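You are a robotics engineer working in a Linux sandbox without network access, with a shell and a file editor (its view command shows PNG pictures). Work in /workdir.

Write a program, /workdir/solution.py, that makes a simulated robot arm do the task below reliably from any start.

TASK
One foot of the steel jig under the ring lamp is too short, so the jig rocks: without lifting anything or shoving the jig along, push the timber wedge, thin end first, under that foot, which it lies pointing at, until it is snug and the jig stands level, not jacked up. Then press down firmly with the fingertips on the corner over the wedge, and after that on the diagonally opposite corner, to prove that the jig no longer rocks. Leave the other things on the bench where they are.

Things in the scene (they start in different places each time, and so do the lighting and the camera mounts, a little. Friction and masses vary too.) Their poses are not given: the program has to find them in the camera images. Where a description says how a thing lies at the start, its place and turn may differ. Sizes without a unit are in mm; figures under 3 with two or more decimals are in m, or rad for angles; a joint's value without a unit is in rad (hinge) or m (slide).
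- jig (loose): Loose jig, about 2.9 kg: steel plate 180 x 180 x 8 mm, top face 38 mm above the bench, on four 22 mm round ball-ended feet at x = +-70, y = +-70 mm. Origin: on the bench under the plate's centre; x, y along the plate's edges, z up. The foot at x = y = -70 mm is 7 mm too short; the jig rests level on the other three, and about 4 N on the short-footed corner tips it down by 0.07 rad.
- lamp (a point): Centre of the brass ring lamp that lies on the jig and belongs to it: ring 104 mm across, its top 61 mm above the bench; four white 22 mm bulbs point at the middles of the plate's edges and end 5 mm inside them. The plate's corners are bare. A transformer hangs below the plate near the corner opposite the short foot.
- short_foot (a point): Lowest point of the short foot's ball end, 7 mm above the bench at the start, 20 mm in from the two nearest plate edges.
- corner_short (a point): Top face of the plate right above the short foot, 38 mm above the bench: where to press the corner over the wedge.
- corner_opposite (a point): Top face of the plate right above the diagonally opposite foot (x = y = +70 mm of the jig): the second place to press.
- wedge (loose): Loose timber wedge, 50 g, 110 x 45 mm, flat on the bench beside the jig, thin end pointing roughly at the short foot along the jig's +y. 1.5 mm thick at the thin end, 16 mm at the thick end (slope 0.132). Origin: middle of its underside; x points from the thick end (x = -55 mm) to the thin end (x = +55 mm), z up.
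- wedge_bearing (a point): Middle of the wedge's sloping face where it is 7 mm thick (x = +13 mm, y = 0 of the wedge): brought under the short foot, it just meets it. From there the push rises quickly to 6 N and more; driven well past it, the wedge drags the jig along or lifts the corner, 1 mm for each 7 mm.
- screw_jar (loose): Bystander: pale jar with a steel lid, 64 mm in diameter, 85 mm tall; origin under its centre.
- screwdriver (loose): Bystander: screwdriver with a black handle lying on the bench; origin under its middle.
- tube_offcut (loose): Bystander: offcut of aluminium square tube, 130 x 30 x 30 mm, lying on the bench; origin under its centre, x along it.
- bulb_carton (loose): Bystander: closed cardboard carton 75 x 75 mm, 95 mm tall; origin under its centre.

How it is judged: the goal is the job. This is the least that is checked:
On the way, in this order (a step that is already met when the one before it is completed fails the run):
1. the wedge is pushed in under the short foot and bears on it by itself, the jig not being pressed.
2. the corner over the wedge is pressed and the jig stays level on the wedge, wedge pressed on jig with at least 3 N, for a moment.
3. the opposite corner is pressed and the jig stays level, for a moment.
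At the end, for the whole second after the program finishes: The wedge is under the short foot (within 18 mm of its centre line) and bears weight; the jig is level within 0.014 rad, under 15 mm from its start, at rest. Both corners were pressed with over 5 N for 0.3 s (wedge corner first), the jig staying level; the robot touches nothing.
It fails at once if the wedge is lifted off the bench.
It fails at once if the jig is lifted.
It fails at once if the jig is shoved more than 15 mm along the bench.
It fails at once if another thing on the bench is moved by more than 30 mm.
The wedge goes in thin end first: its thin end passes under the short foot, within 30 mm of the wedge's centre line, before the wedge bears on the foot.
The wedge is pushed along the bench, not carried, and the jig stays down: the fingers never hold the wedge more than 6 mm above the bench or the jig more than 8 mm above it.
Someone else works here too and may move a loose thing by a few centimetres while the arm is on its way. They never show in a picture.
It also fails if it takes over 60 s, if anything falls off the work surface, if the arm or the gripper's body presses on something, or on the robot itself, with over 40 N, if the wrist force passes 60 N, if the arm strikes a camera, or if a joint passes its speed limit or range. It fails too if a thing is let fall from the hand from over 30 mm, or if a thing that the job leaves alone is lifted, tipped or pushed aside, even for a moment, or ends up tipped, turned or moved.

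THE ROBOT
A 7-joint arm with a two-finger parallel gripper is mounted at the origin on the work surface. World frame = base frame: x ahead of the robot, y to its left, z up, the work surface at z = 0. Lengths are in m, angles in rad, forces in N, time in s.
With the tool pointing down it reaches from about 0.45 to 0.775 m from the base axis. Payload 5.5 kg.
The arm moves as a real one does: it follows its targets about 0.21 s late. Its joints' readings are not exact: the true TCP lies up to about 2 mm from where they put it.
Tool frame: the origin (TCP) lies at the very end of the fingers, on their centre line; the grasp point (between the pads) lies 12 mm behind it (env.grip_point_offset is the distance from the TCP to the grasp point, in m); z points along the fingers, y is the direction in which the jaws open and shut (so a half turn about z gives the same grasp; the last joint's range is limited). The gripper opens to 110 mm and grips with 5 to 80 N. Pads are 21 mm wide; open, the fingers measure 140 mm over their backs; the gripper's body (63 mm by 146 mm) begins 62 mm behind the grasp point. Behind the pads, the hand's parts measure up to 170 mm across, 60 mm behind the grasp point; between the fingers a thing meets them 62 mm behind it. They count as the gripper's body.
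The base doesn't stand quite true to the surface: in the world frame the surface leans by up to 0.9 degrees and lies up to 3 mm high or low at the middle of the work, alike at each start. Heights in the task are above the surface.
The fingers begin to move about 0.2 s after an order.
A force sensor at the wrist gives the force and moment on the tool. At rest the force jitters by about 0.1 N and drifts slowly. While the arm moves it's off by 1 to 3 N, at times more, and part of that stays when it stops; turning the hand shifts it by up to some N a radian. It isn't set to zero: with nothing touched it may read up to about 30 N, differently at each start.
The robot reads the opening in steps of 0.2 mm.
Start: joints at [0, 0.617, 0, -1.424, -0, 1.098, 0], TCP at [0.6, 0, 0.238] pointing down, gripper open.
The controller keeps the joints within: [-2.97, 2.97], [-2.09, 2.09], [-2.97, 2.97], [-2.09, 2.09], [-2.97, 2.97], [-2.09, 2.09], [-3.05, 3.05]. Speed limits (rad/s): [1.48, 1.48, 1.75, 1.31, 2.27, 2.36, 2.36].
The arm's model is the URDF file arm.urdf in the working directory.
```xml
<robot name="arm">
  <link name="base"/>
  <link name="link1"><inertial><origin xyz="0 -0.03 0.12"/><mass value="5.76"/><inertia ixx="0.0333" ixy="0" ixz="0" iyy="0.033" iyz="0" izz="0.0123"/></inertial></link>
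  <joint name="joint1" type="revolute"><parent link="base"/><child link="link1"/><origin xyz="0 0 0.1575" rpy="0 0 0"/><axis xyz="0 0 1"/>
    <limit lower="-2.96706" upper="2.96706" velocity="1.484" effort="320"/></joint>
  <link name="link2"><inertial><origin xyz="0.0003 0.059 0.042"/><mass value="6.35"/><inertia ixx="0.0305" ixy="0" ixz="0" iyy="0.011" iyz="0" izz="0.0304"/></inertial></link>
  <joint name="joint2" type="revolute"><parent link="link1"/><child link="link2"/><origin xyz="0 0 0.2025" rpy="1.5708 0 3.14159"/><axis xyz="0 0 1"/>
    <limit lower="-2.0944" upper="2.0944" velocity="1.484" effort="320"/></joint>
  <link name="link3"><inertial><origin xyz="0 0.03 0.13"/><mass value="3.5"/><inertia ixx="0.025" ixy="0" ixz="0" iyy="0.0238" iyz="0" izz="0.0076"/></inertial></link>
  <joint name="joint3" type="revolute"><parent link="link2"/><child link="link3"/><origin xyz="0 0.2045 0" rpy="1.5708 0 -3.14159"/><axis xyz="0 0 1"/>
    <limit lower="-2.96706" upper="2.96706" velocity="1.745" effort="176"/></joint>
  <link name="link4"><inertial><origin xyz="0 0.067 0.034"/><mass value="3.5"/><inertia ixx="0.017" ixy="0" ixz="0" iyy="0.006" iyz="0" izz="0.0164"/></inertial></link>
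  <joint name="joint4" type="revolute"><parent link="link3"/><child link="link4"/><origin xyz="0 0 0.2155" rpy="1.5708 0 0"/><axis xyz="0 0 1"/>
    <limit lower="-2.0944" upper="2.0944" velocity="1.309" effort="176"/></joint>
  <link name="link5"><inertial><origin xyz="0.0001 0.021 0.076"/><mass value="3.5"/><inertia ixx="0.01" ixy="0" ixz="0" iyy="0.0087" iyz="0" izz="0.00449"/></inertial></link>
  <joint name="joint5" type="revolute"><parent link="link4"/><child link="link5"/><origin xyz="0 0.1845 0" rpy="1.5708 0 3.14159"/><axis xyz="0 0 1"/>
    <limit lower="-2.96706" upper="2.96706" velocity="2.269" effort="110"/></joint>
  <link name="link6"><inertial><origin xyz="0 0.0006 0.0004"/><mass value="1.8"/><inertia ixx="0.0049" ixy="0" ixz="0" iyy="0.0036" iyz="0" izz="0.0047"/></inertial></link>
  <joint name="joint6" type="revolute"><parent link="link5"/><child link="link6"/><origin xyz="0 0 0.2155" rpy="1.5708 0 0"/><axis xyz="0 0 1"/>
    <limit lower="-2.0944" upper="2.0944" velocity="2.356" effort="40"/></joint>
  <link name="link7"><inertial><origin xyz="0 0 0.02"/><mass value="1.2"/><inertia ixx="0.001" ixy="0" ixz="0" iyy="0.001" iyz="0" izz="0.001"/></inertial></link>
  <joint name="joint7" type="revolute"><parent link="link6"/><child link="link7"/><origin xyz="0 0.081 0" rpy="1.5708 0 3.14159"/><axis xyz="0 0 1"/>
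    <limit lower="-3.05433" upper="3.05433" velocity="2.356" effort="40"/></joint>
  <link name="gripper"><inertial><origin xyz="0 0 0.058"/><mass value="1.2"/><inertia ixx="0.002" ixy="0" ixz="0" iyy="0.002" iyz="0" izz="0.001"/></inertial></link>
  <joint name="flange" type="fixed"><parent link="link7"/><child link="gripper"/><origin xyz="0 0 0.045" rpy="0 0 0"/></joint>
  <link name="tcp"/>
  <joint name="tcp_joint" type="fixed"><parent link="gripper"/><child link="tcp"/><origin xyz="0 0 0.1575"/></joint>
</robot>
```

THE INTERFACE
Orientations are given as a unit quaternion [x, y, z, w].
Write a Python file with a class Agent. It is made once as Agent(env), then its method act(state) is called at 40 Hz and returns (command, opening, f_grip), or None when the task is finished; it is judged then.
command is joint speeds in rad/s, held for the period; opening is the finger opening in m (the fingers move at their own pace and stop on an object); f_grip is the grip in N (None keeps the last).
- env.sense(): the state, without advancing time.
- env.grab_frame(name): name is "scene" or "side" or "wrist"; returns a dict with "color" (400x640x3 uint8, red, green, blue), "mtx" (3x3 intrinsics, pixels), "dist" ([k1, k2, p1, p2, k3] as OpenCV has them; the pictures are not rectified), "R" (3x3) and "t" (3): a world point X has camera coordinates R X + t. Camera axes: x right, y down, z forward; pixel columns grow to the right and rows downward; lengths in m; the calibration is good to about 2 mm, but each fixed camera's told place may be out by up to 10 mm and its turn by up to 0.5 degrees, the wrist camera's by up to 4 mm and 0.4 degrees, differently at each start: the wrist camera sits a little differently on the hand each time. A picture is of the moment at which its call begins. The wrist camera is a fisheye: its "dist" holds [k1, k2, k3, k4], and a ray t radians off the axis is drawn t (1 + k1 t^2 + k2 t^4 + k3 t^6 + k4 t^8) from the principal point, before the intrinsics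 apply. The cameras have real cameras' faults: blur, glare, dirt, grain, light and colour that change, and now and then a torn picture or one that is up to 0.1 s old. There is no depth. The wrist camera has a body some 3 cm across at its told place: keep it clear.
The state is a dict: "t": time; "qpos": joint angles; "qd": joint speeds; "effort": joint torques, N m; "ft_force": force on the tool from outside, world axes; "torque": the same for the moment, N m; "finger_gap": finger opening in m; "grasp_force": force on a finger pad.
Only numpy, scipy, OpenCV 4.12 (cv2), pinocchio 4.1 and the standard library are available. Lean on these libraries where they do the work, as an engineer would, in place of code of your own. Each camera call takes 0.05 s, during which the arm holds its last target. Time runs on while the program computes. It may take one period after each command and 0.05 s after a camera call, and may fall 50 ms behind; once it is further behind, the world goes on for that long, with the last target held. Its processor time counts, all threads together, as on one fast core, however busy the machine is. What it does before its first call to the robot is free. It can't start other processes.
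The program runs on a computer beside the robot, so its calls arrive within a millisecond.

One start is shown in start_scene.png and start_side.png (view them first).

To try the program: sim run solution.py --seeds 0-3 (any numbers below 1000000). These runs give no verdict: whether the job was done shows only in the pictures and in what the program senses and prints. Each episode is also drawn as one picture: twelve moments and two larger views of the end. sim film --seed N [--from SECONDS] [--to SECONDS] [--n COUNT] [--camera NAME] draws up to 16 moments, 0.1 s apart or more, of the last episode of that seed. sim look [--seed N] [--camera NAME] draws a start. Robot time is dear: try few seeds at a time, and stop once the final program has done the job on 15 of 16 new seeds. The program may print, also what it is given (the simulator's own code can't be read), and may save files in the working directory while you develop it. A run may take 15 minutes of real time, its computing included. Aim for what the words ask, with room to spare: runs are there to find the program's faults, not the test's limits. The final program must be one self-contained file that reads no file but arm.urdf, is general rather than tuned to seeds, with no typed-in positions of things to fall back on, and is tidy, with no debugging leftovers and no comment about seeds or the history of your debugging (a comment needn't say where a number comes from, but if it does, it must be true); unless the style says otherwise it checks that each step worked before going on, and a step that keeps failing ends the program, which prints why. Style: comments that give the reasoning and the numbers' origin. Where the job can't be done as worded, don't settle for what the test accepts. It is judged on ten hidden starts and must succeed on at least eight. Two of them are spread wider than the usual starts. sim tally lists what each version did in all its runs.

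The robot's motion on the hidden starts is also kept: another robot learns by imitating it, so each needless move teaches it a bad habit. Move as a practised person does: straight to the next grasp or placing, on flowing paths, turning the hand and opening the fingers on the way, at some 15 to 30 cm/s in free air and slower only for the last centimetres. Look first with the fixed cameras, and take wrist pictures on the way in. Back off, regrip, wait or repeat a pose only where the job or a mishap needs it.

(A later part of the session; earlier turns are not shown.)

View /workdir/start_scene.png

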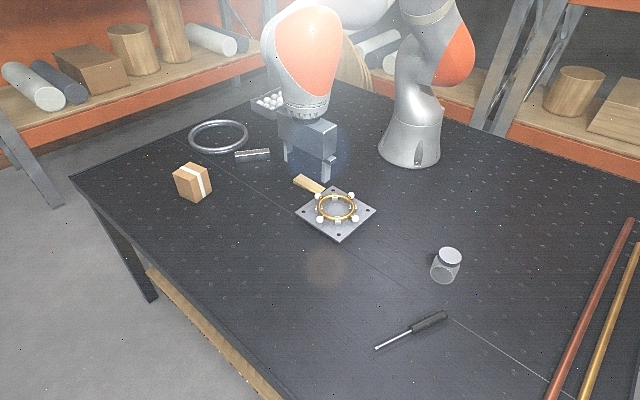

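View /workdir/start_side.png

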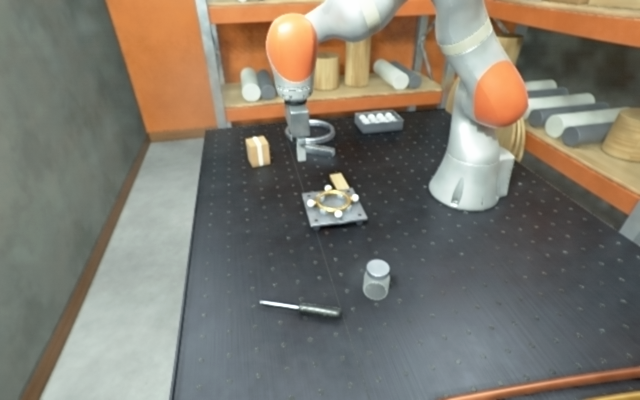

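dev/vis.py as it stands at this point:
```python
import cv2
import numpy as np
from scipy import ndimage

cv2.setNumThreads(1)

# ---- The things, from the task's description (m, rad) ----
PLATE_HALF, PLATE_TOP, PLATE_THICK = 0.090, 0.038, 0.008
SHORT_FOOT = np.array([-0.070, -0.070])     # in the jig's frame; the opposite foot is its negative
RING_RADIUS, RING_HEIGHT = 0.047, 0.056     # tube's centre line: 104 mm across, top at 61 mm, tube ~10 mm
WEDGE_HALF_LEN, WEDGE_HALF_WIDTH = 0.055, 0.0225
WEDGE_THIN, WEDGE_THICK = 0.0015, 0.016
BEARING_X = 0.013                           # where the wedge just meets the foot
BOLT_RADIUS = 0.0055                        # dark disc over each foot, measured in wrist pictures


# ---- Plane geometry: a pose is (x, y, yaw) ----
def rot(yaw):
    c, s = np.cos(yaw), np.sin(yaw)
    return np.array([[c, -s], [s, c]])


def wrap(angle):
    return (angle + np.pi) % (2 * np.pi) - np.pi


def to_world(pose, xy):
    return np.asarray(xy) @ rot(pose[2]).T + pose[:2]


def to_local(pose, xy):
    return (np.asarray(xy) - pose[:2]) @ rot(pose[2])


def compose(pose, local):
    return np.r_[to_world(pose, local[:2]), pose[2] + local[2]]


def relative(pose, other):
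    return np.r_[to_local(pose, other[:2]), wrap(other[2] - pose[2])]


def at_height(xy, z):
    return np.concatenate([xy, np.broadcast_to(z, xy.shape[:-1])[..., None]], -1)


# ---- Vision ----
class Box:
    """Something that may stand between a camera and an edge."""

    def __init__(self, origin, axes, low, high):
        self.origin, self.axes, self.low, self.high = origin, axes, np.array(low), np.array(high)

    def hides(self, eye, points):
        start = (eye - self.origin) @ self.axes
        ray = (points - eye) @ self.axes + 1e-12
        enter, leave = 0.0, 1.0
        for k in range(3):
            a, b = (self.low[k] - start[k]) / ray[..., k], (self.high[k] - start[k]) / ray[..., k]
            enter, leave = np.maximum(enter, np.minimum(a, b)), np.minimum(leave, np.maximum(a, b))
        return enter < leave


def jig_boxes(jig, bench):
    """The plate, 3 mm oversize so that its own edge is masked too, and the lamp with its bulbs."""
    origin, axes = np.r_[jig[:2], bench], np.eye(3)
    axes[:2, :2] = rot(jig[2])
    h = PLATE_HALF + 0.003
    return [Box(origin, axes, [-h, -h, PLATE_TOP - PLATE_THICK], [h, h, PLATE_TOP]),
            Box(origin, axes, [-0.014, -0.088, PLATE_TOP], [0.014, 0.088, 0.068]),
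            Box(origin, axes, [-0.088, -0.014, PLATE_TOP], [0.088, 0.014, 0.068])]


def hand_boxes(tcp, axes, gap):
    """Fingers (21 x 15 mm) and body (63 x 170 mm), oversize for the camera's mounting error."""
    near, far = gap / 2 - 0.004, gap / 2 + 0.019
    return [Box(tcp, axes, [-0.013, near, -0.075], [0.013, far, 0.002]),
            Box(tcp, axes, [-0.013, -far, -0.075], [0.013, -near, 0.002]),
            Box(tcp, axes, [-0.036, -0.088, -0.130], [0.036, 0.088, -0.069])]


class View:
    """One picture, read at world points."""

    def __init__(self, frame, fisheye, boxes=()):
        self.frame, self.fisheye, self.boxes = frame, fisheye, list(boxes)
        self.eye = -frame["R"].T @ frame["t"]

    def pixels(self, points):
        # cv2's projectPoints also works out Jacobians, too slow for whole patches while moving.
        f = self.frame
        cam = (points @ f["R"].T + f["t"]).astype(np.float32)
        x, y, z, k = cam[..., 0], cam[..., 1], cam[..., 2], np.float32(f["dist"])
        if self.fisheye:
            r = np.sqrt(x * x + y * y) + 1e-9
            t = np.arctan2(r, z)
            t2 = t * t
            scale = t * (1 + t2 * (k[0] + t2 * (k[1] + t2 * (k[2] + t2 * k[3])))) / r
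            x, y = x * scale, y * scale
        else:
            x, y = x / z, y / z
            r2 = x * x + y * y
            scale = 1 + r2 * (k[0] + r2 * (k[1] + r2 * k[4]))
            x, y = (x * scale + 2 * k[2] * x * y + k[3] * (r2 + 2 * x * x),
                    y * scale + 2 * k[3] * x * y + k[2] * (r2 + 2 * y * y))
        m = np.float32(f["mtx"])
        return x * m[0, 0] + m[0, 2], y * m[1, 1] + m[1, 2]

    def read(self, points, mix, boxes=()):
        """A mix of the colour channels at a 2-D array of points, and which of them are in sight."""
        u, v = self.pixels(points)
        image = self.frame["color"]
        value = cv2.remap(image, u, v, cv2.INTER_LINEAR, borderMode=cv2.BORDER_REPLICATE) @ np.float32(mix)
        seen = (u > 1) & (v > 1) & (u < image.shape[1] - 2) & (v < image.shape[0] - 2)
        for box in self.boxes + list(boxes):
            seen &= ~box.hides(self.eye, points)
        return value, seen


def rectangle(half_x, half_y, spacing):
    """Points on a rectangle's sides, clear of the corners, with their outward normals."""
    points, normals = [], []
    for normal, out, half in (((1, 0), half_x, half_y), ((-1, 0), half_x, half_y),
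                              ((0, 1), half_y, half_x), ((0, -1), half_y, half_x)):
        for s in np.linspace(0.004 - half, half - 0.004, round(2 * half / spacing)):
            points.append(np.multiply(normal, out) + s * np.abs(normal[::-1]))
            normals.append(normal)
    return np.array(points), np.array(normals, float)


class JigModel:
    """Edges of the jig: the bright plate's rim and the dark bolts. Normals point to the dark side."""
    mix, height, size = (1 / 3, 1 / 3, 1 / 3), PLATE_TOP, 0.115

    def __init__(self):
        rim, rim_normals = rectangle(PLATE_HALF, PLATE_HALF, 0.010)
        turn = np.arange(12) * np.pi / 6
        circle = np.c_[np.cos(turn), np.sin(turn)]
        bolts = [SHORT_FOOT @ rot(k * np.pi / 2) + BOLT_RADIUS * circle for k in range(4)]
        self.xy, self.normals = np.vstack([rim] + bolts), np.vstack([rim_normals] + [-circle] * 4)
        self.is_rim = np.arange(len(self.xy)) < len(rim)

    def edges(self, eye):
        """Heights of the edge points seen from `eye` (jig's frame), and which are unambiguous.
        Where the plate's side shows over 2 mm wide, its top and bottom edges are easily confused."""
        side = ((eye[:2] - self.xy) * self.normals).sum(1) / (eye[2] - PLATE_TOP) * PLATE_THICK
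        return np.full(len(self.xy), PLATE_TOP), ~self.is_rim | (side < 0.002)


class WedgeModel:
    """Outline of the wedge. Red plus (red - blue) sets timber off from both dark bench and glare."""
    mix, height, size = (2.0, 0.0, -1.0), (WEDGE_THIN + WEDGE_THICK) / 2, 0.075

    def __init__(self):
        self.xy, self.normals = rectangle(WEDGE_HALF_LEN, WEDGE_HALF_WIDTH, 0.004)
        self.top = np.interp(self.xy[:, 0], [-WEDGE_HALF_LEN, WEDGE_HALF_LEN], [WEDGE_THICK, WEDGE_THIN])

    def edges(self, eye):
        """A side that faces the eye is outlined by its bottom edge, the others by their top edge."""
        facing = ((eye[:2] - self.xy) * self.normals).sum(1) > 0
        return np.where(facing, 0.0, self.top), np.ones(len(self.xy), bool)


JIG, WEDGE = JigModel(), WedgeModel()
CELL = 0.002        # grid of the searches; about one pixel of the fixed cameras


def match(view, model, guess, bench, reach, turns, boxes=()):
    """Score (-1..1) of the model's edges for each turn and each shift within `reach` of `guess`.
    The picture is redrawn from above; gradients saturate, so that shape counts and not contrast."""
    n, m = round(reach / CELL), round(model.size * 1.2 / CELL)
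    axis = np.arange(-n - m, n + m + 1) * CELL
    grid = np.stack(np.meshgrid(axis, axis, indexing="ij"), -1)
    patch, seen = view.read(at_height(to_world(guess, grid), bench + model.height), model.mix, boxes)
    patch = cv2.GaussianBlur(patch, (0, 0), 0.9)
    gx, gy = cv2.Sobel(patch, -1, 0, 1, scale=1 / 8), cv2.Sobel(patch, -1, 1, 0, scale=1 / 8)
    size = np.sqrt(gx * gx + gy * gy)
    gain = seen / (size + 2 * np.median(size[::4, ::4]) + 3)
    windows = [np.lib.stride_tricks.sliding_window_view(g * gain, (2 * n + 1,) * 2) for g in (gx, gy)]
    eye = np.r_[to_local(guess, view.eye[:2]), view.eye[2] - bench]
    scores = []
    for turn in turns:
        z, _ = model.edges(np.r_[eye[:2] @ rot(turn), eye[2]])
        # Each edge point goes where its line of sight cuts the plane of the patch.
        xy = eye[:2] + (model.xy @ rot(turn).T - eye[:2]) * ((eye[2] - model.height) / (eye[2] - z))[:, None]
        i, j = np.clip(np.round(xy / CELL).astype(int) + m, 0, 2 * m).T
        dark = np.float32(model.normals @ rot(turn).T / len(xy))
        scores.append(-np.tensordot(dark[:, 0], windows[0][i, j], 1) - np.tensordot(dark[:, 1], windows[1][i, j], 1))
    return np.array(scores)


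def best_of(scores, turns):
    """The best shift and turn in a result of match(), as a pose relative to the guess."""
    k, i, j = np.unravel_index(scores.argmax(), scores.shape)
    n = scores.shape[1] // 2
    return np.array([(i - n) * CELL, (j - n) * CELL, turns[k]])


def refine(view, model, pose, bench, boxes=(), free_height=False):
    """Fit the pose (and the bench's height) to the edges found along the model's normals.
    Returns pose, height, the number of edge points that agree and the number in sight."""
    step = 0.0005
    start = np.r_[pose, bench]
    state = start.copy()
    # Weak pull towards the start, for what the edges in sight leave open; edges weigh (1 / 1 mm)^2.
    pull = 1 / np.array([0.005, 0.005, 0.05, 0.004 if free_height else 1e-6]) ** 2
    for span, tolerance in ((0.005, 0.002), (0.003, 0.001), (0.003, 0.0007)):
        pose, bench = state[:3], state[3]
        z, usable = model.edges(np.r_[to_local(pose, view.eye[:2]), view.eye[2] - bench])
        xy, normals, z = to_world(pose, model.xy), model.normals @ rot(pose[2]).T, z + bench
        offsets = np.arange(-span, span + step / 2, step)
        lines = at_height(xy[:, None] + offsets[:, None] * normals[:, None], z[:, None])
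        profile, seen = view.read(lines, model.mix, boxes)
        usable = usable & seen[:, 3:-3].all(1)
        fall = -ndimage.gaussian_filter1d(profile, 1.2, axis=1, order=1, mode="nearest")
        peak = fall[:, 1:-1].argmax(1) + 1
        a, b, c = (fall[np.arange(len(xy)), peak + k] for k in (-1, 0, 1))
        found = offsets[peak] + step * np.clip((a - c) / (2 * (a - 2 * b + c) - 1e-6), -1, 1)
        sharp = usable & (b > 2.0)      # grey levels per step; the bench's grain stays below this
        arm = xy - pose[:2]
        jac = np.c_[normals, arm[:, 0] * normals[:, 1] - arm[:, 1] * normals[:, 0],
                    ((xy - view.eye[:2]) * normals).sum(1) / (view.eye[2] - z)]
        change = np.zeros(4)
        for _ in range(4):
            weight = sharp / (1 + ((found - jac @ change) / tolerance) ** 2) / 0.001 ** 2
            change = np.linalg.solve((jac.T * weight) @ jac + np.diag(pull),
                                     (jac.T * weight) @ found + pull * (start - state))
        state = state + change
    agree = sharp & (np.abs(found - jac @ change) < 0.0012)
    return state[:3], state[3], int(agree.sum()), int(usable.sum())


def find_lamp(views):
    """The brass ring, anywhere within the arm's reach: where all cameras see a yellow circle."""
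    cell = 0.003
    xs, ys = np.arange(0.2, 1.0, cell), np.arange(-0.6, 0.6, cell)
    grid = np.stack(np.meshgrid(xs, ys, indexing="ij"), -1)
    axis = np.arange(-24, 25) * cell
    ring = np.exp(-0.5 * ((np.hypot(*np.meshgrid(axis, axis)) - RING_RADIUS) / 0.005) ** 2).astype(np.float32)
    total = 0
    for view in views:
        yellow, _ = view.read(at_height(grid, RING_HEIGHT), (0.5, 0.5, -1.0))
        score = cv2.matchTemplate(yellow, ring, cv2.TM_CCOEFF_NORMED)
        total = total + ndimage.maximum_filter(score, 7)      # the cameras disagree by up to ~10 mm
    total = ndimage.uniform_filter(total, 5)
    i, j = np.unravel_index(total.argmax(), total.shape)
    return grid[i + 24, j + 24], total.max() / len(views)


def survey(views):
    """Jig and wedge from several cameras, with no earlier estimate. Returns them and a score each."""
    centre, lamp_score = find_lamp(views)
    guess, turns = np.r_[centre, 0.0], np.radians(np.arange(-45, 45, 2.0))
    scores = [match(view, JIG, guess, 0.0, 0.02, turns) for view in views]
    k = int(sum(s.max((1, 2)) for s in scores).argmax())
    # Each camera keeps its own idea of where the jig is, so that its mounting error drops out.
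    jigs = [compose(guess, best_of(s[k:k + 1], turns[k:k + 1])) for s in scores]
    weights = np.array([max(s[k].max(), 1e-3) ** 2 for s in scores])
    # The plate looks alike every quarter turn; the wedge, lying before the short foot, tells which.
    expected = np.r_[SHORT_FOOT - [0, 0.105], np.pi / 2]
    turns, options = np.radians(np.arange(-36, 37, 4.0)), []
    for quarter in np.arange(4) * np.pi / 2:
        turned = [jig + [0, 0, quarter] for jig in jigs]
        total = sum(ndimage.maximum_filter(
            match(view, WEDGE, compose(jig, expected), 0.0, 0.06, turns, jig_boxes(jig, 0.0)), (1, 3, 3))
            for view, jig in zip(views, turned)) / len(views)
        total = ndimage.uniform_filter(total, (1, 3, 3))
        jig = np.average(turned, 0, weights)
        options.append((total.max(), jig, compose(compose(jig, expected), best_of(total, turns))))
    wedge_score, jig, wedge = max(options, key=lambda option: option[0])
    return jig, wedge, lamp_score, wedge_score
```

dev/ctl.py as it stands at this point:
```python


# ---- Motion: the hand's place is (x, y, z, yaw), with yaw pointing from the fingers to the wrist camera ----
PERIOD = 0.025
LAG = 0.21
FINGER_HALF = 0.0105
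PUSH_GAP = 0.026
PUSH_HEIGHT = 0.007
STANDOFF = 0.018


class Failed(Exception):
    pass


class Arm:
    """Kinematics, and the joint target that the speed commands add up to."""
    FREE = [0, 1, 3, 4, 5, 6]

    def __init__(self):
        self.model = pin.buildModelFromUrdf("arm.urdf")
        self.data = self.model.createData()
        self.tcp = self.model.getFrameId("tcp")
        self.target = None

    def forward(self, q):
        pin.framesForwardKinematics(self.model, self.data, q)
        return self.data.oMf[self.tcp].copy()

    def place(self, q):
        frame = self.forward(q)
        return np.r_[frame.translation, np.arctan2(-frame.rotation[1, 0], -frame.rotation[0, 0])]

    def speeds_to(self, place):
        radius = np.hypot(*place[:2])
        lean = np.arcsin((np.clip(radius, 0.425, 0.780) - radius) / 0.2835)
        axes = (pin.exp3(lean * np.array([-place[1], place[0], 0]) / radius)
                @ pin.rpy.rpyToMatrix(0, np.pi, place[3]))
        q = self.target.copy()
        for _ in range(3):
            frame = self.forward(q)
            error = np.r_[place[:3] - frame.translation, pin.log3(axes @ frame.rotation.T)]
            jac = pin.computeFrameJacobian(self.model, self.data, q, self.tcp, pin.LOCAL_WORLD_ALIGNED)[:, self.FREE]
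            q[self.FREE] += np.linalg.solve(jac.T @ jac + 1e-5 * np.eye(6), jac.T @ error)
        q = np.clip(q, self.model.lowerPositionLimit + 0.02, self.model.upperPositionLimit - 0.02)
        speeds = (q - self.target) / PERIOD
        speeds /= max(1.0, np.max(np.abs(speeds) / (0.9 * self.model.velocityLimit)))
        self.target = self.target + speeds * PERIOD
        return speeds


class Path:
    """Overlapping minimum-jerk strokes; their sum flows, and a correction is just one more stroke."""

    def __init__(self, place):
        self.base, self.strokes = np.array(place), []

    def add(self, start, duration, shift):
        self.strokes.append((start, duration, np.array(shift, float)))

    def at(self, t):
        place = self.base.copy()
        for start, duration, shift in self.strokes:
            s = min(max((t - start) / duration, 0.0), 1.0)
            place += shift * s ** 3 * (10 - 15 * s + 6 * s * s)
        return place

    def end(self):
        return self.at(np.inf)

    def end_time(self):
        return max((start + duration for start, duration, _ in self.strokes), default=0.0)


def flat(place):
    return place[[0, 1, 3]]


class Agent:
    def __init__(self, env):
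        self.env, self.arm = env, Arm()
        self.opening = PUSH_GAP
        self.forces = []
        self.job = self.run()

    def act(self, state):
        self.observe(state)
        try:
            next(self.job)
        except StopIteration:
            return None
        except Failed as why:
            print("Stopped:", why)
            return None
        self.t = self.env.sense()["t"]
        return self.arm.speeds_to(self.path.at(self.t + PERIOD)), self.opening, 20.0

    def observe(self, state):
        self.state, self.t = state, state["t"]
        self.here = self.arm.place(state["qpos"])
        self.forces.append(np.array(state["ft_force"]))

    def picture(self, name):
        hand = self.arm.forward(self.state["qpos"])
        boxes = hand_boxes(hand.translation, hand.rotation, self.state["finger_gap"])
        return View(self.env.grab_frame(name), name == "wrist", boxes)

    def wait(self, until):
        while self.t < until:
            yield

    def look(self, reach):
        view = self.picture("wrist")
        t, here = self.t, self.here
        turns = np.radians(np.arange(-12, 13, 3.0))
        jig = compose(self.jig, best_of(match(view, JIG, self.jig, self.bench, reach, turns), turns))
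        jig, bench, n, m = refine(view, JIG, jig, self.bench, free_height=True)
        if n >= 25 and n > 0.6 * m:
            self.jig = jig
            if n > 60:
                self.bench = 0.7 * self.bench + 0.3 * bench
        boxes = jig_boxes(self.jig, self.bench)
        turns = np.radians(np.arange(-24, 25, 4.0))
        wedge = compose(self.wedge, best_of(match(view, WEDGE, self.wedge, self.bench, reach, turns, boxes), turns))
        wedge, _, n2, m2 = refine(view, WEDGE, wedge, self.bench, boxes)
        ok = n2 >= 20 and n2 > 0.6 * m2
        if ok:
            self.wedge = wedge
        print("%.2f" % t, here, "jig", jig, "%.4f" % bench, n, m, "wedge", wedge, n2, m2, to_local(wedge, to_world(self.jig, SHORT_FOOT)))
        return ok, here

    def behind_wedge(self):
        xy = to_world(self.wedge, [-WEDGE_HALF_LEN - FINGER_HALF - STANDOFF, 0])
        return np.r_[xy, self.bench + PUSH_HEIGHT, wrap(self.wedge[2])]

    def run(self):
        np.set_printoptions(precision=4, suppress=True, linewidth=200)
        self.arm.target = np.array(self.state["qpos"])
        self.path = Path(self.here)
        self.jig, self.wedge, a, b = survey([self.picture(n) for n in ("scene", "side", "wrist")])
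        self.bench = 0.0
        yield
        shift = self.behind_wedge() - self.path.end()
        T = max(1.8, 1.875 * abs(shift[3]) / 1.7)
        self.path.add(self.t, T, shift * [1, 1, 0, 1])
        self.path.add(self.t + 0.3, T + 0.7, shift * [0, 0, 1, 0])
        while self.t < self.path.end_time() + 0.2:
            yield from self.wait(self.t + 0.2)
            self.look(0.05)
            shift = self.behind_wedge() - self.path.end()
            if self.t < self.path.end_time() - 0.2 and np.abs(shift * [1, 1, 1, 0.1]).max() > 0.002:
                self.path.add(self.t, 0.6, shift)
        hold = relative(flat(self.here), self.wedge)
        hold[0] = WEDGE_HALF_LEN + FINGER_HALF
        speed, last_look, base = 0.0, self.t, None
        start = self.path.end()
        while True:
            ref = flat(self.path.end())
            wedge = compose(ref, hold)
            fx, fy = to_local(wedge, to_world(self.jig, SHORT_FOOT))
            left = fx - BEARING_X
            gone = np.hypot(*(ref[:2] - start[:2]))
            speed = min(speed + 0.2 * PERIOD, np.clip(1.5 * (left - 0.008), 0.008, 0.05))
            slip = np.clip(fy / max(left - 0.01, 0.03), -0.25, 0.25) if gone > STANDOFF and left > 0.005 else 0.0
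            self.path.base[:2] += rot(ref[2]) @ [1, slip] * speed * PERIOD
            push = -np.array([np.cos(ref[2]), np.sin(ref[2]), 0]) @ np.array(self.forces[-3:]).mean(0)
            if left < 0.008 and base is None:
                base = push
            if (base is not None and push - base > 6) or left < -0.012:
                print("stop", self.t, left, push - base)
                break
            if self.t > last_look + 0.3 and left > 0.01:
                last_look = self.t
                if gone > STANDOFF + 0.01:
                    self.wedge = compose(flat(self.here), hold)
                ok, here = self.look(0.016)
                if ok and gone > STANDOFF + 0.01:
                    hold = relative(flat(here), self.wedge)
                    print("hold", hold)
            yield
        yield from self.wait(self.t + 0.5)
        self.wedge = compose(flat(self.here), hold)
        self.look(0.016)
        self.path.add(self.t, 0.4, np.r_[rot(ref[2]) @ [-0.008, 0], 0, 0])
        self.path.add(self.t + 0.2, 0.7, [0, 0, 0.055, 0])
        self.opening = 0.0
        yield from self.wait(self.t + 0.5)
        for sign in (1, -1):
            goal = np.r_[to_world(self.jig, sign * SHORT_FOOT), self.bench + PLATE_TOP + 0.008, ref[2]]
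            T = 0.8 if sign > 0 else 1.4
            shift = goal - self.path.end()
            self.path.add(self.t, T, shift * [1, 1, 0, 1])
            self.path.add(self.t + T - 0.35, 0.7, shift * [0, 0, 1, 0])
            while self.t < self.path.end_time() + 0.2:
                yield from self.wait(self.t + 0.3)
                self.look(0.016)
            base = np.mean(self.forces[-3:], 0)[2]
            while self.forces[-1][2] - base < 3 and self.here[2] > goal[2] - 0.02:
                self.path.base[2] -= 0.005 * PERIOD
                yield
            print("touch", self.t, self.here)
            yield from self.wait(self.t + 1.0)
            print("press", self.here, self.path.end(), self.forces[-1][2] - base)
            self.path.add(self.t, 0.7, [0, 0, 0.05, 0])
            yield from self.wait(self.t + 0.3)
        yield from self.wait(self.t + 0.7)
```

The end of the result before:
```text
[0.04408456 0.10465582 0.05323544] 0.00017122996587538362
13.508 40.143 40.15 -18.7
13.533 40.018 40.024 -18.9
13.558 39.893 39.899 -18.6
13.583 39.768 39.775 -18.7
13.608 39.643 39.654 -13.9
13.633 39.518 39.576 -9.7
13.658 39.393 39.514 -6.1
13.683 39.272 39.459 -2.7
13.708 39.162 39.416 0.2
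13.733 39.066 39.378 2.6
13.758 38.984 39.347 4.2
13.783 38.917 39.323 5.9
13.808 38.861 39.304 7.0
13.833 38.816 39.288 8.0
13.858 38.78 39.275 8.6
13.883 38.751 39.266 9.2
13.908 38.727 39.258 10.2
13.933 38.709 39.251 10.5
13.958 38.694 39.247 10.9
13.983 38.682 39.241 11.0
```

```bash
cd /workdir; cat > dev/head.py <<'E'
"""Wedge the rocking jig's short foot, then prove it by pressing two opposite corners.

1. Find the lamp, the plate and the wedge with all three cameras.
2. Swing in behind the wedge, watching it and the jig with the wrist camera (either may be moved).
3. Push the thick end with both fingertips, steering the centre line under the foot, until the
   pictures and the force agree that the wedge is snug.
4. Press the corner over the wedge, then the opposite one; neither may give.

The job is written as generators that yield once per control period.
"""
from collections import deque

import cv2
import numpy as np
import pinocchio as pin
from scipy import ndimage
E
python - <<'E'
s=open('/workdir/dev/vis.py').read()
s=s[s.index('\ncv2.setNumThreads'):]
s=s.replace('''    return jig, wedge, lamp_score, wedge_score
''','''    # Right matches score 0.55 or more (lamp) and 0.3 or more (wedge); clutter stays below 0.25.
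    return (jig, wedge) if lamp_score > 0.35 and wedge_score > 0.25 else None
''').replace('Returns them and a score each.','None if they are not found.')
s+='''

def sight(view, model, guess, bench, reach, turn, boxes=()):
    """Look for a thing within `reach` and `turn` of `guess` in a wrist picture.
    Returns its pose, the bench's height and the number of edge points that agree, or None."""
    turns = np.linspace(-turn, turn, 2 * round(turn / model.turn_step) + 1)
    pose = compose(guess, best_of(match(view, model, guess, bench, reach, turns, boxes), turns))
    pose, bench, agree, in_sight = refine(view, model, pose, bench, boxes, free_height=model is JIG)
    # A true fit explains 70 % or more of the edges in sight, a false one about 20 %.
    return (pose, bench, agree) if agree >= max(14, 0.55 * in_sight) else None


class Track:
    """Pose of a thing as the median of its last three sightings: one stale or torn picture is
    outvoted, while a real move is followed after two."""

    def __init__(self, pose):
        self.recent = deque([pose] * 2, maxlen=3)
        self.confirmed = False

    @property
    def pose(self):
        return np.median(self.recent, 0)

    def update(self, pose):
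        if pose is not None:
            self.recent.append(pose)
        self.confirmed = pose is not None and self.is_near(pose)

    def is_near(self, pose):
        off = relative(self.pose, pose)
        return np.hypot(*off[:2]) < 0.006 and abs(off[2]) < 0.06
'''
s=s.replace("mix, height, size = (1 / 3, 1 / 3, 1 / 3), PLATE_TOP, 0.115","mix, height = (1 / 3, 1 / 3, 1 / 3), PLATE_TOP\n    radius, turn_step = 0.138, 0.05     # room for the turned outline; a step moves the rim by ~4 mm")
s=s.replace("mix, height, size = (2.0, 0.0, -1.0), (WEDGE_THIN + WEDGE_THICK) / 2, 0.075","mix, height = (2.0, 0.0, -1.0), (WEDGE_THIN + WEDGE_THICK) / 2\n    radius, turn_step = 0.076, 0.07")
s=s.replace("model.size * 1.2","model.radius")
open('/workdir/dev/vis2.py','w').write(s)
E
cat > dev/ctl.py <<'E'


# ---- Motion: the hand's place is (x, y, z, yaw), yaw pointing from the fingers to the wrist camera ----
PERIOD = 0.025
FINGER_HALF = 0.0105        # half the pads' 21 mm
TOUCH = WEDGE_HALF_LEN + FINGER_HALF    # from the TCP to the wedge's middle while pushing
PUSH_GAP = 0.024            # 15 mm fingers then cover both corners of the 45 mm end, +-10 mm off centre
PUSH_HEIGHT = 0.008         # half way up the thick end, leaving room for height errors either way
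HOVER_HEIGHT = 0.045        # the fingers go lower only once the wedge has been seen where it is expected
STANDOFF = 0.018            # landing behind the wedge; the camera may be out by 5 mm
SNUG_X = BEARING_X - 0.0005
# Measured: the push starts to rise 6 mm short of the bearing point, at about 1 N per mm, and levels
# off near that point as the jig begins to slide along. So depth sets the stop and force confirms it.
RAMP = 0.007
BEARS, TOO_HARD = 2.0, 8.0  # N above free sliding
PRESS = 15.0                # N; nearly four times what tips the unwedged jig
STIFFNESS = 25e3            # N/m of the arm pressing on the plate; measured 19e3 to 28e3


class Failed(Exception):
    """The job cannot go on."""


class Retry(Exception):
    """A mishap that a fresh approach to the wedge may put right."""


class Arm:
    """Kinematics, and the joint target that the speed commands add up to."""
    USED = [0, 1, 3, 4, 5, 6]       # joint 3 stays at zero, keeping the elbow upright
    WRIST_TO_TCP = 0.2835           # from the URDF

    def __init__(self):
        self.model = pin.buildModelFromUrdf("arm.urdf")
        self.data = self.model.createData()
        self.tcp = self.model.getFrameId("tcp")
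        self.target = None

    def forward(self, q):
        pin.framesForwardKinematics(self.model, self.data, q)
        return self.data.oMf[self.tcp].copy()

    def place(self, q):
        frame = self.forward(q)
        return np.r_[frame.translation, np.arctan2(-frame.rotation[1, 0], -frame.rotation[0, 0])]

    def speeds_to(self, place):
        # The hand points down, but leans if the wrist would leave the ring that the elbow allows.
        radius = np.hypot(*place[:2])
        lean = np.arcsin((np.clip(radius, 0.425, 0.785) - radius) / self.WRIST_TO_TCP)
        axes = (pin.exp3(lean * np.array([-place[1], place[0], 0]) / radius)
                @ pin.rpy.rpyToMatrix(0, np.pi, place[3]))
        q = self.target.copy()
        for _ in range(3):
            frame = self.forward(q)
            error = np.r_[place[:3] - frame.translation, pin.log3(axes @ frame.rotation.T)]
            jac = pin.computeFrameJacobian(self.model, self.data, q, self.tcp, pin.LOCAL_WORLD_ALIGNED)
            jac = jac[:, self.USED]
            q[self.USED] += np.linalg.solve(jac.T @ jac + 1e-5 * np.eye(6), jac.T @ error)
        q = np.clip(q, self.model.lowerPositionLimit + 0.02, self.model.upperPositionLimit - 0.02)
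        speeds = (q - self.target) / PERIOD
        speeds /= max(1.0, np.max(np.abs(speeds) / (0.9 * self.model.velocityLimit)))
        self.target = self.target + speeds * PERIOD
        return speeds


class Path:
    """Overlapping minimum-jerk strokes; their sum flows, and a correction is just one more stroke.
    Feedback moves go straight into `base`."""

    def __init__(self, place):
        self.base, self.strokes = np.array(place), []

    def add(self, start, duration, shift):
        self.strokes.append((start, duration, np.array(shift, float)))

    def at(self, t):
        place = self.base.copy()
        for start, duration, shift in self.strokes:
            s = min(max((t - start) / duration, 0.0), 1.0)
            place += shift * s ** 3 * (10 - 15 * s + 6 * s * s)
        return place

    def end(self):
        return self.at(np.inf)

    def end_time(self):
        return max((start + duration for start, duration, _ in self.strokes), default=0.0)


LEVEL, UP = np.array([1, 1, 0, 1]), np.array([0, 0, 1, 0])


def flat(place):
    return place[[0, 1, 3]]


def stroke_time(shift, least):
    """Time for a stroke that peaks (1.875 x its mean speed) at 0.28 m/s and 1.6 rad/s at most."""
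    return max(least, 1.875 * np.linalg.norm(shift[:3]) / 0.28, 1.875 * abs(shift[3]) / 1.6)


def steer(foot):
    """Sideways drift and turn about the thin end, per metre pushed, that bring the wedge's centre
    line under `foot` (wedge's frame) before they touch.
    The wedge stays flat against the fingers while the push's line, through its centre of mass 40 mm
    ahead, passes between them: a drift of up to about 0.5, of which half is used. What that leaves
    is made up by turning, to the foot while it is ahead of the thin end, and back afterwards."""
    run = foot[0] - BEARING_X - RAMP
    if run <= 0:
        return 0.0, 0.0
    drift = np.clip(foot[1] / max(run - 0.005, 0.015), -0.25, 0.25)
    excess = np.sign(foot[1]) * max(abs(foot[1]) - 0.25 * run - 0.002, 0.0)
    lever, last_lever = foot[0] - WEDGE_HALF_LEN, WEDGE_HALF_LEN - BEARING_X - RAMP
    leverage = (lever * abs(lever) + last_lever ** 2) / 2       # integral of |lever| over the run
    turn = np.clip(excess / max(leverage, 2e-4), -7.0, 7.0)     # 7 rad/m keeps the fingers from slipping
    return drift, turn * np.clip(lever / 0.008, -1, 1)


class Agent:
    def __init__(self, env):
        self.env, self.arm = env, Arm()
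        self.forces = deque(maxlen=4)
        self.heights = deque([0.0], maxlen=9)   # the bench's height as the wrist camera sees it
        self.opening = PUSH_GAP
        self.lead = 0.0
        self.job = self.run()

    def act(self, state):
        self.observe(state)
        try:
            next(self.job)
        except StopIteration:
            return None
        except Failed as why:
            print("Stopped:", why)
            return None
        now = self.env.sense()["t"]     # pictures take time
        return self.arm.speeds_to(self.path.at(now + PERIOD + self.lead)), self.opening, 10.0

    # ---- Sensing ----
    def observe(self, state):
        self.state, self.t = state, state["t"]
        self.here = self.arm.place(state["qpos"])
        self.forces.append(np.array(state["ft_force"]))

    @property
    def force(self):
        return np.mean(self.forces, 0)

    @property
    def seen_bench(self):
        return np.median(self.heights)

    @property
    def bench(self):
        """The base's z = 0 and the camera's estimate are each good to 3 or 4 mm, so take their mean."""
        return np.clip(self.seen_bench / 2, -0.003, 0.003)

    @property
    def foot(self):
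        return to_world(self.jig.pose, SHORT_FOOT)

    def picture(self, name):
        hand = self.arm.forward(self.state["qpos"])
        boxes = hand_boxes(hand.translation, hand.rotation, self.state["finger_gap"])
        return View(self.env.grab_frame(name), name == "wrist", boxes)

    def snapshot(self):
        """A wrist picture on the move. The target stands still for its 0.05 s, so it is first sent
        half of that ahead, which keeps the motion even."""
        self.lead = 0.025
        yield
        self.lead = 0.0
        return self.picture("wrist")

    def track_jig(self, view, reach):
        found = sight(view, JIG, self.jig.pose, self.seen_bench, reach, 4 * reach)
        if found is None:
            return self.jig.update(None)
        pose, height, agree = found
        if agree >= 45:                 # a good part of the plate: its size in the picture gives the height
            self.heights.append(height)
        if agree >= 30 or not self.jig.is_near(pose):   # a glimpse only serves to notice a move
            self.jig.update(pose)

    def find_wedge(self, view, guess, reach):
        boxes = jig_boxes(self.jig.pose, self.seen_bench)
        found = sight(view, WEDGE, guess, self.seen_bench, reach, 8 * reach, boxes)
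        return None if found is None else found[0]

    def wait(self, seconds):
        until = self.t + seconds - 1e-6
        while self.t < until:
            yield

    # ---- The job ----
    def run(self):
        self.arm.target = np.array(self.state["qpos"])
        self.path = Path(self.here)
        yield from self.look_around()
        for _ in range(3):
            try:
                yield from self.approach()
                yield from self.push()
                first = yield from self.press_over_wedge()
                break
            except Retry as why:
                print("Trying again:", why)
                yield from self.get_clear()
        else:
            raise Failed("the wedge could not be made snug in three tries")
        yield from self.press_opposite(first)
        self.path.add(self.t, 0.7, 0.06 * UP)
        yield from self.wait(0.8)
        print("Done: the wedge is snug and neither corner gives.")

    def look_around(self):
        for _ in range(4):
            found = survey([self.picture(name) for name in ("scene", "side", "wrist")])
            yield
            if found:
                self.jig, self.wedge = map(Track, found)
                return
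        raise Failed("the jig and the wedge were not found in the pictures")

    def behind_wedge(self, height):
        """Where the fingers land, with the camera over the wedge and joint 7 within its range."""
        xy = to_world(self.wedge.pose, [-TOUCH - STANDOFF, 0])
        bearing = np.arctan2(xy[1], xy[0])
        return np.r_[xy, self.bench + height, bearing + np.clip(wrap(self.wedge.pose[2] - bearing), -3.0, 3.0)]

    def approach(self):
        """Fly in behind the wedge, re-aiming from each picture. Ends as the fingers settle."""
        self.opening = PUSH_GAP
        shift = self.behind_wedge(HOVER_HEIGHT) - self.path.end()
        duration = stroke_time(shift, 0.8)
        aimed = self.t + duration                       # when the hand will be over its landing place
        self.path.add(self.t, duration, shift * LEVEL)
        self.path.add(self.t + 0.2 * duration, duration, shift * UP)
        earliest, landed, unloaded = self.t + 1.2 * duration - 0.65, None, None
        while landed is None or self.t < max(landed - 0.3, aimed) or not self.wedge.confirmed:
            if self.t > max(aimed, earliest) + 2.0:
                yield from self.get_clear()
                yield from self.look_around()
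                raise Retry("the wrist camera lost the wedge")
            yield from self.wait(0.2 if self.t < earliest - 0.4 else 0.1)
            view = yield from self.snapshot()
            self.track_jig(view, 0.06)
            yield
            self.wedge.update(self.find_wedge(view, self.wedge.pose, 0.06))
            shift = (self.behind_wedge(0.0) - self.path.end()) * LEVEL
            size = np.linalg.norm(shift * [1, 1, 0, 0.08])
            if size > 0.0025:
                duration = max(stroke_time(shift, 0.5), aimed - self.t)
                self.path.add(self.t, duration, shift)
                if size > 0.008:                        # smaller corrections fit within the standoff
                    aimed = self.t + duration
            if landed is None and self.wedge.confirmed and self.t > max(earliest, aimed - 0.45):
                self.path.add(self.t, 0.8, (self.behind_wedge(PUSH_HEIGHT) - self.path.end()) * UP)
                landed, unloaded = self.t + 0.8, self.force[2]
            if landed is not None and self.force[2] - unloaded > 8.0:
                raise Retry("the fingers came down on something")
            print("%.2f" % self.t, self.here, "jig", self.jig.recent[-1], self.jig.confirmed, "w", self.wedge.recent[-1], self.wedge.confirmed, "%.4f" % self.seen_bench, to_local(self.wedge.pose, self.foot))  # DBG

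    def push(self):
        """Push the wedge home. It is reckoned to ride on the fingers; pictures say exactly how."""
        start = flat(self.path.end())
        hold = Track(np.array([TOUCH, relative(start, self.wedge.pose)[1], 0.0]))   # wedge in the hand's frame
        speed, next_look, strays, free = 0.0, self.t + 0.2, 0, deque([0.0], maxlen=15)
        unloaded, last_t, began = self.force, self.t - PERIOD, self.t
        while True:
            hand = flat(self.path.end())
            wedge = compose(hand, hold.pose)
            foot = to_local(wedge, self.foot)
            left = foot[0] - SNUG_X
            # The sensor's zero wanders, so the push is counted from its level just before the foot.
            load = -(self.force - unloaded)[:2] @ rot(hand[2])[:, 0]
            behind = to_local(hand, self.here[:2])[0]       # the arm trails its target
            if left - behind > RAMP + 0.002:
                free.append(load)
            rise = load - np.median(free)
            if rise > TOO_HARD or load > 15.0:
                self.path.base[:2] += self.here[:2] - hand[:2]
                break
            if left < 0 and rise > BEARS or left < -0.008:
                break
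            if self.force[2] - unloaded[2] > 10.0:
                raise Retry("the fingers ran onto something")
            # 7 cm/s at most, easing off to 1 cm/s, at which the arm overruns a stop by 2 mm.
            dt, last_t = self.t - last_t, self.t
            speed = min(speed + 0.2 * dt, np.clip(2.0 * (left - 0.003), 0.010, 0.07))
            touching = to_local(start, hand[:2])[0] > STANDOFF
            drift, turn = steer(foot) if touching else (0.0, 0.0)
            step = speed * dt / np.hypot(1.0, 0.12 * turn)  # turning swings the fingers, 0.12 m from the tip
            moved = compose(wedge, [step, step * (drift - turn * WEDGE_HALF_LEN), step * turn])
            self.path.base[[0, 1, 3]] += compose(moved, relative(hold.pose, np.zeros(3))) - hand
            if self.t < next_look or left < RAMP:
                yield
                continue
            view = self.picture("wrist")
            next_look, actual = self.t + 0.25, flat(self.here)
            self.track_jig(view, 0.03)
            if to_local(start, actual[:2])[0] > STANDOFF + 0.004:
                seen = self.find_wedge(view, compose(actual, hold.pose), 0.024)
                held = None if seen is None else relative(actual, seen)
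                # Seen off the fingers, or not at all, three times running: it has slipped or been moved.
                if held is None or np.any(np.abs(held - [TOUCH, 0, 0]) > [0.009, 0.011, 0.2]):
                    strays += 1
                    self.wedge.update(seen)
                else:
                    strays, self.wedge = 0, Track(seen)
                    hold.update(held)
                print("%.2f" % self.t, "held", held, "foot", foot, "steer %.2f %.1f" % (drift, turn), "rise %.1f" % rise, self.jig.recent[-1])  # DBG
                if strays == 3:
                    raise Retry("the wedge is not riding on the fingers")
            yield
        yield from self.check_snug(hold.pose, unloaded - np.r_[np.median(free) * rot(hand[2])[:, 0], 0])

    def check_snug(self, hold, unloaded):
        """The wedge must resist the fingers and be seen with its bearing point under the foot."""
        yield from self.wait(0.2)
        before = self.foot
        for _ in range(3):
            view = self.picture("wrist")
            hand = flat(self.here)
            self.track_jig(view, 0.016)
            seen = self.find_wedge(view, compose(hand, hold), 0.016)
            self.wedge = Track(compose(hand, hold) if seen is None else seen)
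            foot = to_local(self.wedge.pose, to_world(self.jig.recent[-1], SHORT_FOOT))
            rise = -(self.force - unloaded)[:2] @ rot(hand[2])[:, 0]
            print("%.2f" % self.t, "snug", foot, seen is not None, "rise %.1f" % rise, "drag", to_world(self.jig.recent[-1], SHORT_FOOT) - before)  # DBG
            # 8 mm too deep would tilt the jig by 1.1 mm in 140, 0.008 rad; 0.014 is allowed.
            if -0.008 < foot[0] - BEARING_X < 0.005 and abs(foot[1]) < 0.015 and rise > 0.75 * BEARS:
                return
            yield from self.wait(0.1)
        report = f"the foot is at {np.round(foot * 1000)} mm on the wedge and the push is {rise:.1f} N"
        if foot[0] > BEARING_X - 0.003:
            raise Retry(report)
        raise Failed(report + "; pushing on cannot mend that")

    def get_clear(self):
        """After a mishap: stop, ease back from whatever the fingers touch, and rise above the lamp."""
        self.path = Path(self.arm.place(self.arm.target))
        back = 0.008 if self.here[2] < PLATE_TOP - 0.01 else 0.0
        self.path.add(self.t, 0.4, np.r_[-back * rot(self.here[3])[:, 0], 0, 0])
        self.path.add(self.t, 0.8, max(0.085 - self.here[2], 0.0) * UP)
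        yield from self.wait(0.8)

    def press_over_wedge(self):
        """One arc from the wedge's end to the corner: 5 mm back, so as not to rub the wedge upwards,
        up past the plate's edge, which is 48 mm ahead, and over while the fingers close."""
        self.path.add(self.t, 0.3, np.r_[-0.005 * rot(self.here[3])[:, 0], 0, 0])
        self.path.add(self.t + 0.1, 0.65, (self.bench + PLATE_TOP + 0.022 - self.path.end()[2]) * UP)
        goal = np.r_[to_world(self.jig.recent[-1], SHORT_FOOT), self.bench + PLATE_TOP + 0.0055, self.path.end()[3]]
        shift = goal - self.path.end()
        self.path.add(self.t + 0.3, 0.8, shift * LEVEL)
        self.path.add(self.t + 0.7, 0.55, shift * UP)
        yield from self.wait(0.3)
        self.opening = 0.0
        height = yield from self.press()
        if height is None:
            raise Retry("the corner over the wedge gives")
        return height

    def press_opposite(self, height):
        """One arc over the lamp, 23 mm above the plate and 30 mm clear of the fingers at either corner.
        The bench's lean may put the far corner 3 mm above the `height` just felt."""
        goal = np.r_[to_world(self.jig.pose, -SHORT_FOOT), height + 0.0045, self.path.end()[3]]
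        self.path.add(self.t, 0.6, 0.048 * UP)
        shift = goal - self.path.end()
        duration = stroke_time(shift * LEVEL, 1.0)
        self.path.add(self.t + 0.1, duration, shift * LEVEL)
        self.path.add(self.t + duration - 0.3, 0.7, shift * UP)
        if (yield from self.press()) is None:
            yield from self.get_clear()
            raise Failed("the opposite corner gives")

    def press(self):
        """Feel down to the plate as the arc ends and press. Returns its height, or None if it gives."""
        yield from self.wait(self.path.end_time() - 0.1 - self.t)
        lowest, free = self.path.end()[2] - 0.014, deque([self.force[2]], maxlen=12)
        while self.forces[-1][2] - np.median(free) < 3.0:
            if self.here[2] < lowest:
                return None
            free.append(self.forces[-1][2])
            self.path.base[2] -= 0.008 * PERIOD
            yield
        # The target runs 1.7 mm ahead of the arm, which would make over 40 N: take that back.
        height, unloaded, touched, firm = self.here[2], np.median(free), self.t, 0.0
        self.path = Path(np.r_[self.path.end()[:2], height - 0.0003, self.path.end()[3]])
        while firm < 0.6:               # twice the time asked for
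            yield
            load = self.force[2] - unloaded
            # Settle on the force in about 0.4 s, slow enough for the arm's lag.
            self.path.base[2] -= (PRESS - load) / STIFFNESS * PERIOD / 0.4
            firm = firm + PERIOD if load > 0.6 * PRESS else 0.0
            # The contacts yield 0.5 mm or so; 2 mm at a foot is the allowed tilt of 0.014 rad.
            if height - self.here[2] > 0.0018 or self.t > touched + 4.0:
                return None
        print("%.2f" % self.t, "press", self.here, "h %.4f est %.4f sink %.4f load %.1f" % (height - PLATE_TOP, self.bench, height - self.here[2], load), "%.2f" % touched)  # DBG
        return height
E
cat > dev/build.sh <<'E'
cd /workdir
cat dev/head.py dev/vis2.py dev/ctl.py | grep -v '# DBG' > solution.py
(cat dev/head.py dev/vis2.py dev/ctl.py dev/rec.py; echo "np.set_printoptions(precision=4, suppress=True, linewidth=250)") > dev/try.py
E
sh dev/build.sh; sim run dev/try.py --seeds 1-3
```

```text
seed 1: ran (14.07 s, 0.14 s of it while the program computed)
  peaks (forces smoothed over 0.04 s; joint_speed as a share of its limit): {'wrist_N': 26.27, 'joint_speed': 0.71}
  printed:
    0.62 [0.6    0.     0.2375 0.0048] jig [0.4783 0.2482 0.7177] False w [0.5285 0.077  2.2572] False -0.0005 [0.0932 0.0005]
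    0.92 [0.5995 0.0002 0.2375 0.0758] jig [0.4791 0.2472 0.718 ] True w [0.528  0.0773 2.2574] True -0.0001 [ 0.0908 -0.0019]
    1.22 [0.598  0.0007 0.2364 0.2904] jig [0.4781 0.2475 0.7167] True w [0.5299 0.074  2.2508] True -0.0006 [ 0.0916 -0.0015]
    1.52 [0.5953 0.002  0.2275 0.6542] jig [0.4772 0.2448 0.7197] True w [0.529  0.0728 2.2488] True -0.0001 [ 0.0941 -0.002 ]
    1.82 [0.5918 0.0043 0.2055 1.1096] jig [0.4748 0.2412 0.7332] True w [0.528  0.0711 2.2683] True -0.0001 [ 0.0936 -0.0008]
    2.12 [0.5879 0.0067 0.1711 1.5756] jig [0.4719 0.2398 0.7419] True w [0.5284 0.0688 2.2687] True -0.0001 [ 0.0924 -0.0008]
    2.42 [0.5845 0.0083 0.1302 1.9535] jig [0.4725 0.2381 0.7473] True w [0.5291 0.0678 2.2689] True -0.0001 [ 0.0939 -0.0002]
    2.62 [0.583  0.0087 0.104  2.1186] jig [0.4751 0.2389 0.7324] True w [0.5298 0.0677 2.2705] True -0.0001 [0.0944 0.0003]
    2.82 [0.5823 0.0073 0.0812 2.2161] jig [0.4763 0.2395 0.726 ] True w [0.5303 0.0676 2.2714] True -0.0001 [ 0.094  -0.0007]
    3.02 [0.5822 0.0055 0.0634 2.2574] jig [0.4773 0.2402 0.7229] True w [0.5305 0.0677 2.2675] True -0.0001 [ 0.0944 -0.0013]
    3.22 [0.5822 0.0049 0.0467 2.2668] jig [0.478  0.2409 0.7193] True w [0.5305 0.0678 2.266 ] True -0.0001 [ 0.0946 -0.0018]
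    3.42 [0.5822 0.0048 0.0279 2.2684] jig [0.478  0.2409 0.7193] True w [0.5304 0.0678 2.2642] True -0.0001 [ 0.0946 -0.0017]
    4.14 held [ 0.0662 -0.0004  0.002 ] foot [ 0.0707 -0.0013] steer -0.03 -0.0 rise 0.1 [0.478  0.2409 0.7193]
    4.39 held [ 0.0633 -0.0004  0.0021] foot [ 0.0532 -0.0008] steer -0.03 0.0 rise 0.4 [0.4773 0.2426 0.7158]
    4.64 held [ 0.0635 -0.0004  0.0018] foot [ 0.0386 -0.0008] steer -0.05 0.0 rise 0.2 [0.4779 0.2424 0.7122]
    4.89 held [ 0.0637 -0.0004  0.0019] foot [ 0.0311 -0.001 ] steer -0.07 0.0 rise 0.0 [0.4782 0.2422 0.7119]
    5.14 held [ 0.064  -0.0004  0.002 ] foot [ 0.0249 -0.0004] steer -0.03 0.0 rise 0.1 [0.4782 0.2421 0.7135]
    5.39 held [ 0.0642 -0.0005  0.0017] foot [ 0.0207 -0.0004] steer -0.02 0.0 rise 0.1 [0.4783 0.242  0.7138]
    6.39 snug [ 0.0131 -0.0003] True rise 4.8 drag [-0.0001 -0.    ]
    8.89 press [0.4709 0.1433 0.0397 2.2687] h 0.0018 est 0.0004 sink 0.0000 load 10.4 8.27
    11.97 press [0.4852 0.3408 0.0395 2.2687] h 0.0015 est 0.0004 sink 0.0001 load 11.1 11.34
    Done: the wedge is snug and neither corner gives.
    saved r1904955
seed 2: ran (13.44 s, 0.12 s of it while the program computed)
  peaks (forces smoothed over 0.04 s; joint_speed as a share of its limit): {'wrist_N': 22.39, 'joint_speed': 0.81}
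  printed:
    0.59 [ 0.5998 -0.0007  0.2375  0.0076] jig [0.5432 0.0622 0.2396] False w [ 0.5112 -0.107   1.6415] False -0.0009 [0.0865 0.0101]
    0.89 [ 0.5956 -0.0117  0.2374  0.114 ] jig [0.5434 0.062  0.2384] True w [ 0.5134 -0.1068  1.7023] True -0.0014 [0.0865 0.0102]
    1.19 [ 0.5844 -0.0422  0.2314  0.4048] jig [0.5439 0.0615 0.233 ] True w [ 0.5114 -0.1063  1.6492] True -0.0014 [0.0855 0.0127]
    1.49 [ 0.5677 -0.0858  0.2084  0.8067] jig [0.5437 0.0602 0.2443] True w [ 0.5127 -0.1059  1.6533] True -0.0014 [0.0847 0.0135]
    1.79 [ 0.5464 -0.136   0.1642  1.2343] jig [0.5425 0.0593 0.2534] True w [ 0.515  -0.1083  1.693 ] True -0.0016 [0.083  0.0131]
    1.99 [ 0.5324 -0.1645  0.1277  1.4586] jig [0.5417 0.0592 0.2582] True w [ 0.5156 -0.1083  1.7027] True -0.0017 [0.0844 0.0125]
    2.19 [ 0.5235 -0.1815  0.0948  1.5872] jig [0.543  0.0601 0.249 ] True w [ 0.516  -0.108   1.7105] True -0.0017 [0.0846 0.0123]
    2.39 [ 0.522  -0.1887  0.0689  1.6531] jig [0.5443 0.061  0.245 ] True w [ 0.5162 -0.1076  1.7062] True -0.0017 [0.0854 0.0121]
    2.59 [ 0.5244 -0.1907  0.0476  1.6838] jig [0.5448 0.0614 0.2439] True w [ 0.5162 -0.1075  1.7017] True -0.0017 [0.0861 0.0113]
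    2.79 [ 0.5252 -0.1911  0.0274  1.6919] jig [0.5448 0.0614 0.2439] True w [ 0.516  -0.1074  1.7017] True -0.0017 [0.0859 0.0117]
    3.52 held [ 0.065  -0.0003 -0.0017] foot [0.0643 0.0074] steer 0.19 0.0 rise -0.0 [0.5447 0.063  0.2403]
    3.77 held [ 0.0617 -0.0003 -0.0028] foot [0.0473 0.0039] steer 0.18 -0.0 rise 0.2 [0.5448 0.0629 0.2388]
    4.02 held [ 0.0618 -0.0003 -0.0036] foot [0.0357 0.0019] steer 0.13 -0.0 rise -0.1 [0.5449 0.0625 0.2391]
    4.27 held [ 0.062  -0.0002  0.0033] foot [0.0295 0.0011] steer 0.07 -0.0 rise 0.0 [0.5451 0.0623 0.2375]
    4.52 held [ 0.0621 -0.0004 -0.006 ] foot [0.0236 0.0007] steer 0.05 -0.0 rise -0.2 [0.5452 0.0622 0.2379]
    4.77 held [ 0.0632 -0.0005 -0.0032] foot [0.0201 0.0006] steer 0.04 -0.0 rise 0.2 [0.5452 0.0621 0.2378]
    5.72 snug [0.0123 0.001 ] True rise 4.8 drag [-0.0004  0.0002]
    8.19 press [ 0.4932 -0.0221  0.0397  1.7062] h 0.0018 est 0.0002 sink 0.0001 load 10.7 7.57
    11.34 press [0.5967 0.1468 0.0389 1.7062] h 0.0009 est 0.0002 sink 0.0001 load 11.3 10.72
    Done: the wedge is snug and neither corner gives.
    saved r1962632
seed 3: ran (13.73 s, 0.11 s of it while the program computed)
  peaks (forces smoothed over 0.04 s; joint_speed as a share of its limit): {'wrist_N': 20.24, 'joint_speed': 0.67}
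  printed:
    0.58 [ 0.5997 -0.0008  0.2375  0.0049] jig [ 0.6212 -0.0014 -0.1428] True w [ 0.5194 -0.1536  1.3483] True 0.0001 [ 0.1013 -0.0009]
    0.88 [ 0.5945 -0.0131  0.2374  0.0749] jig [ 0.6211 -0.0014 -0.1436] True w [ 0.5193 -0.1532  1.344 ] True 0.0002 [ 0.0956 -0.0011]
    1.18 [ 0.5799 -0.0484  0.2334  0.2721] jig [ 0.6204 -0.0018 -0.1422] True w [ 0.5187 -0.1525  1.3322] True 0.0002 [ 0.0951 -0.0011]
    1.48 [ 0.5576 -0.1022  0.2137  0.5756] jig [ 0.6192 -0.0024 -0.1371] True w [ 0.5178 -0.1535  1.3287] True 0.0002 [ 0.0947 -0.0001]
    1.78 [ 0.5332 -0.1603  0.1757  0.9079] jig [ 0.6171 -0.0028 -0.1265] True w [ 0.5182 -0.1519  1.3313] True 0.0004 [ 0.093 -0.   ]
    2.08 [ 0.5132 -0.2065  0.1275  1.175 ] jig [ 0.6157 -0.0023 -0.1265] True w [ 0.5177 -0.153   1.344 ] True 0.0006 [0.0924 0.001 ]
    2.28 [ 0.5044 -0.2241  0.0969  1.2762] jig [ 0.6168 -0.0017 -0.1358] True w [ 0.5177 -0.153   1.348 ] True 0.0006 [ 0.0925 -0.    ]
    2.48 [ 0.4999 -0.2315  0.0718  1.3187] jig [ 0.6178 -0.0008 -0.1394] True w [ 0.5178 -0.1527  1.3481] True 0.0006 [0.0937 0.0005]
    2.68 [ 0.4988 -0.2333  0.05    1.3292] jig [ 0.6186 -0.0005 -0.1412] True w [ 0.5178 -0.1525  1.345 ] True 0.0006 [ 0.0946 -0.0001]
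    2.88 [ 0.4985 -0.2336  0.0288  1.331 ] jig [ 0.6186 -0.0005 -0.1412] True w [ 0.5177 -0.1524  1.3442] True 0.0006 [0.0944 0.0001]
    3.61 held [ 0.0685 -0.0003  0.0002] foot [0.0726 0.001 ] steer 0.02 0.0 rise -0.1 [ 0.6186 -0.0005 -0.1412]
    3.86 held [ 0.0649 -0.0002  0.0007] foot [0.0551 0.0006] steer 0.02 0.0 rise -0.1 [ 0.6195  0.0012 -0.1437]
    4.11 held [ 0.0649 -0.0003 -0.0018] foot [0.0399 0.0003] steer 0.02 -0.0 rise 0.4 [ 0.6195  0.0007 -0.1436]
    4.36 held [ 0.065  -0.0003 -0.0026] foot [ 0.0313 -0.    ] steer -0.00 0.0 rise 0.4 [ 0.6195  0.0004 -0.1441]
    4.61 held [ 0.0652 -0.0004 -0.0055] foot [0.0249 0.    ] steer 0.00 -0.0 rise 0.0 [ 0.6194  0.0001 -0.1436]
    4.86 held [ 0.0654 -0.0004 -0.0037] foot [0.0208 0.    ] steer 0.00 -0.0 rise -0.0 [ 0.6194  0.     -0.1436]
    5.86 snug [0.0128 0.0004] True rise 5.7 drag [-0.0003  0.0004]
    8.43 press [ 0.5398 -0.0588  0.0394  1.3313] h 0.0015 est 0.0008 sink 0.0001 load 11.1 7.81
    11.63 press [0.6987 0.0594 0.0383 1.3313] h 0.0004 est 0.0008 sink 0.0001 load 10.8 10.98
    Done: the wedge is snug and neither corner gives.
    saved r1958918
seed 1 drawn, picture: /workdir/pics/film_16_1.png
seed 2 drawn, picture: /workdir/pics/film_16_2.png
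seed 3 drawn, picture: /workdir/pics/film_16_3.png
3 run
```

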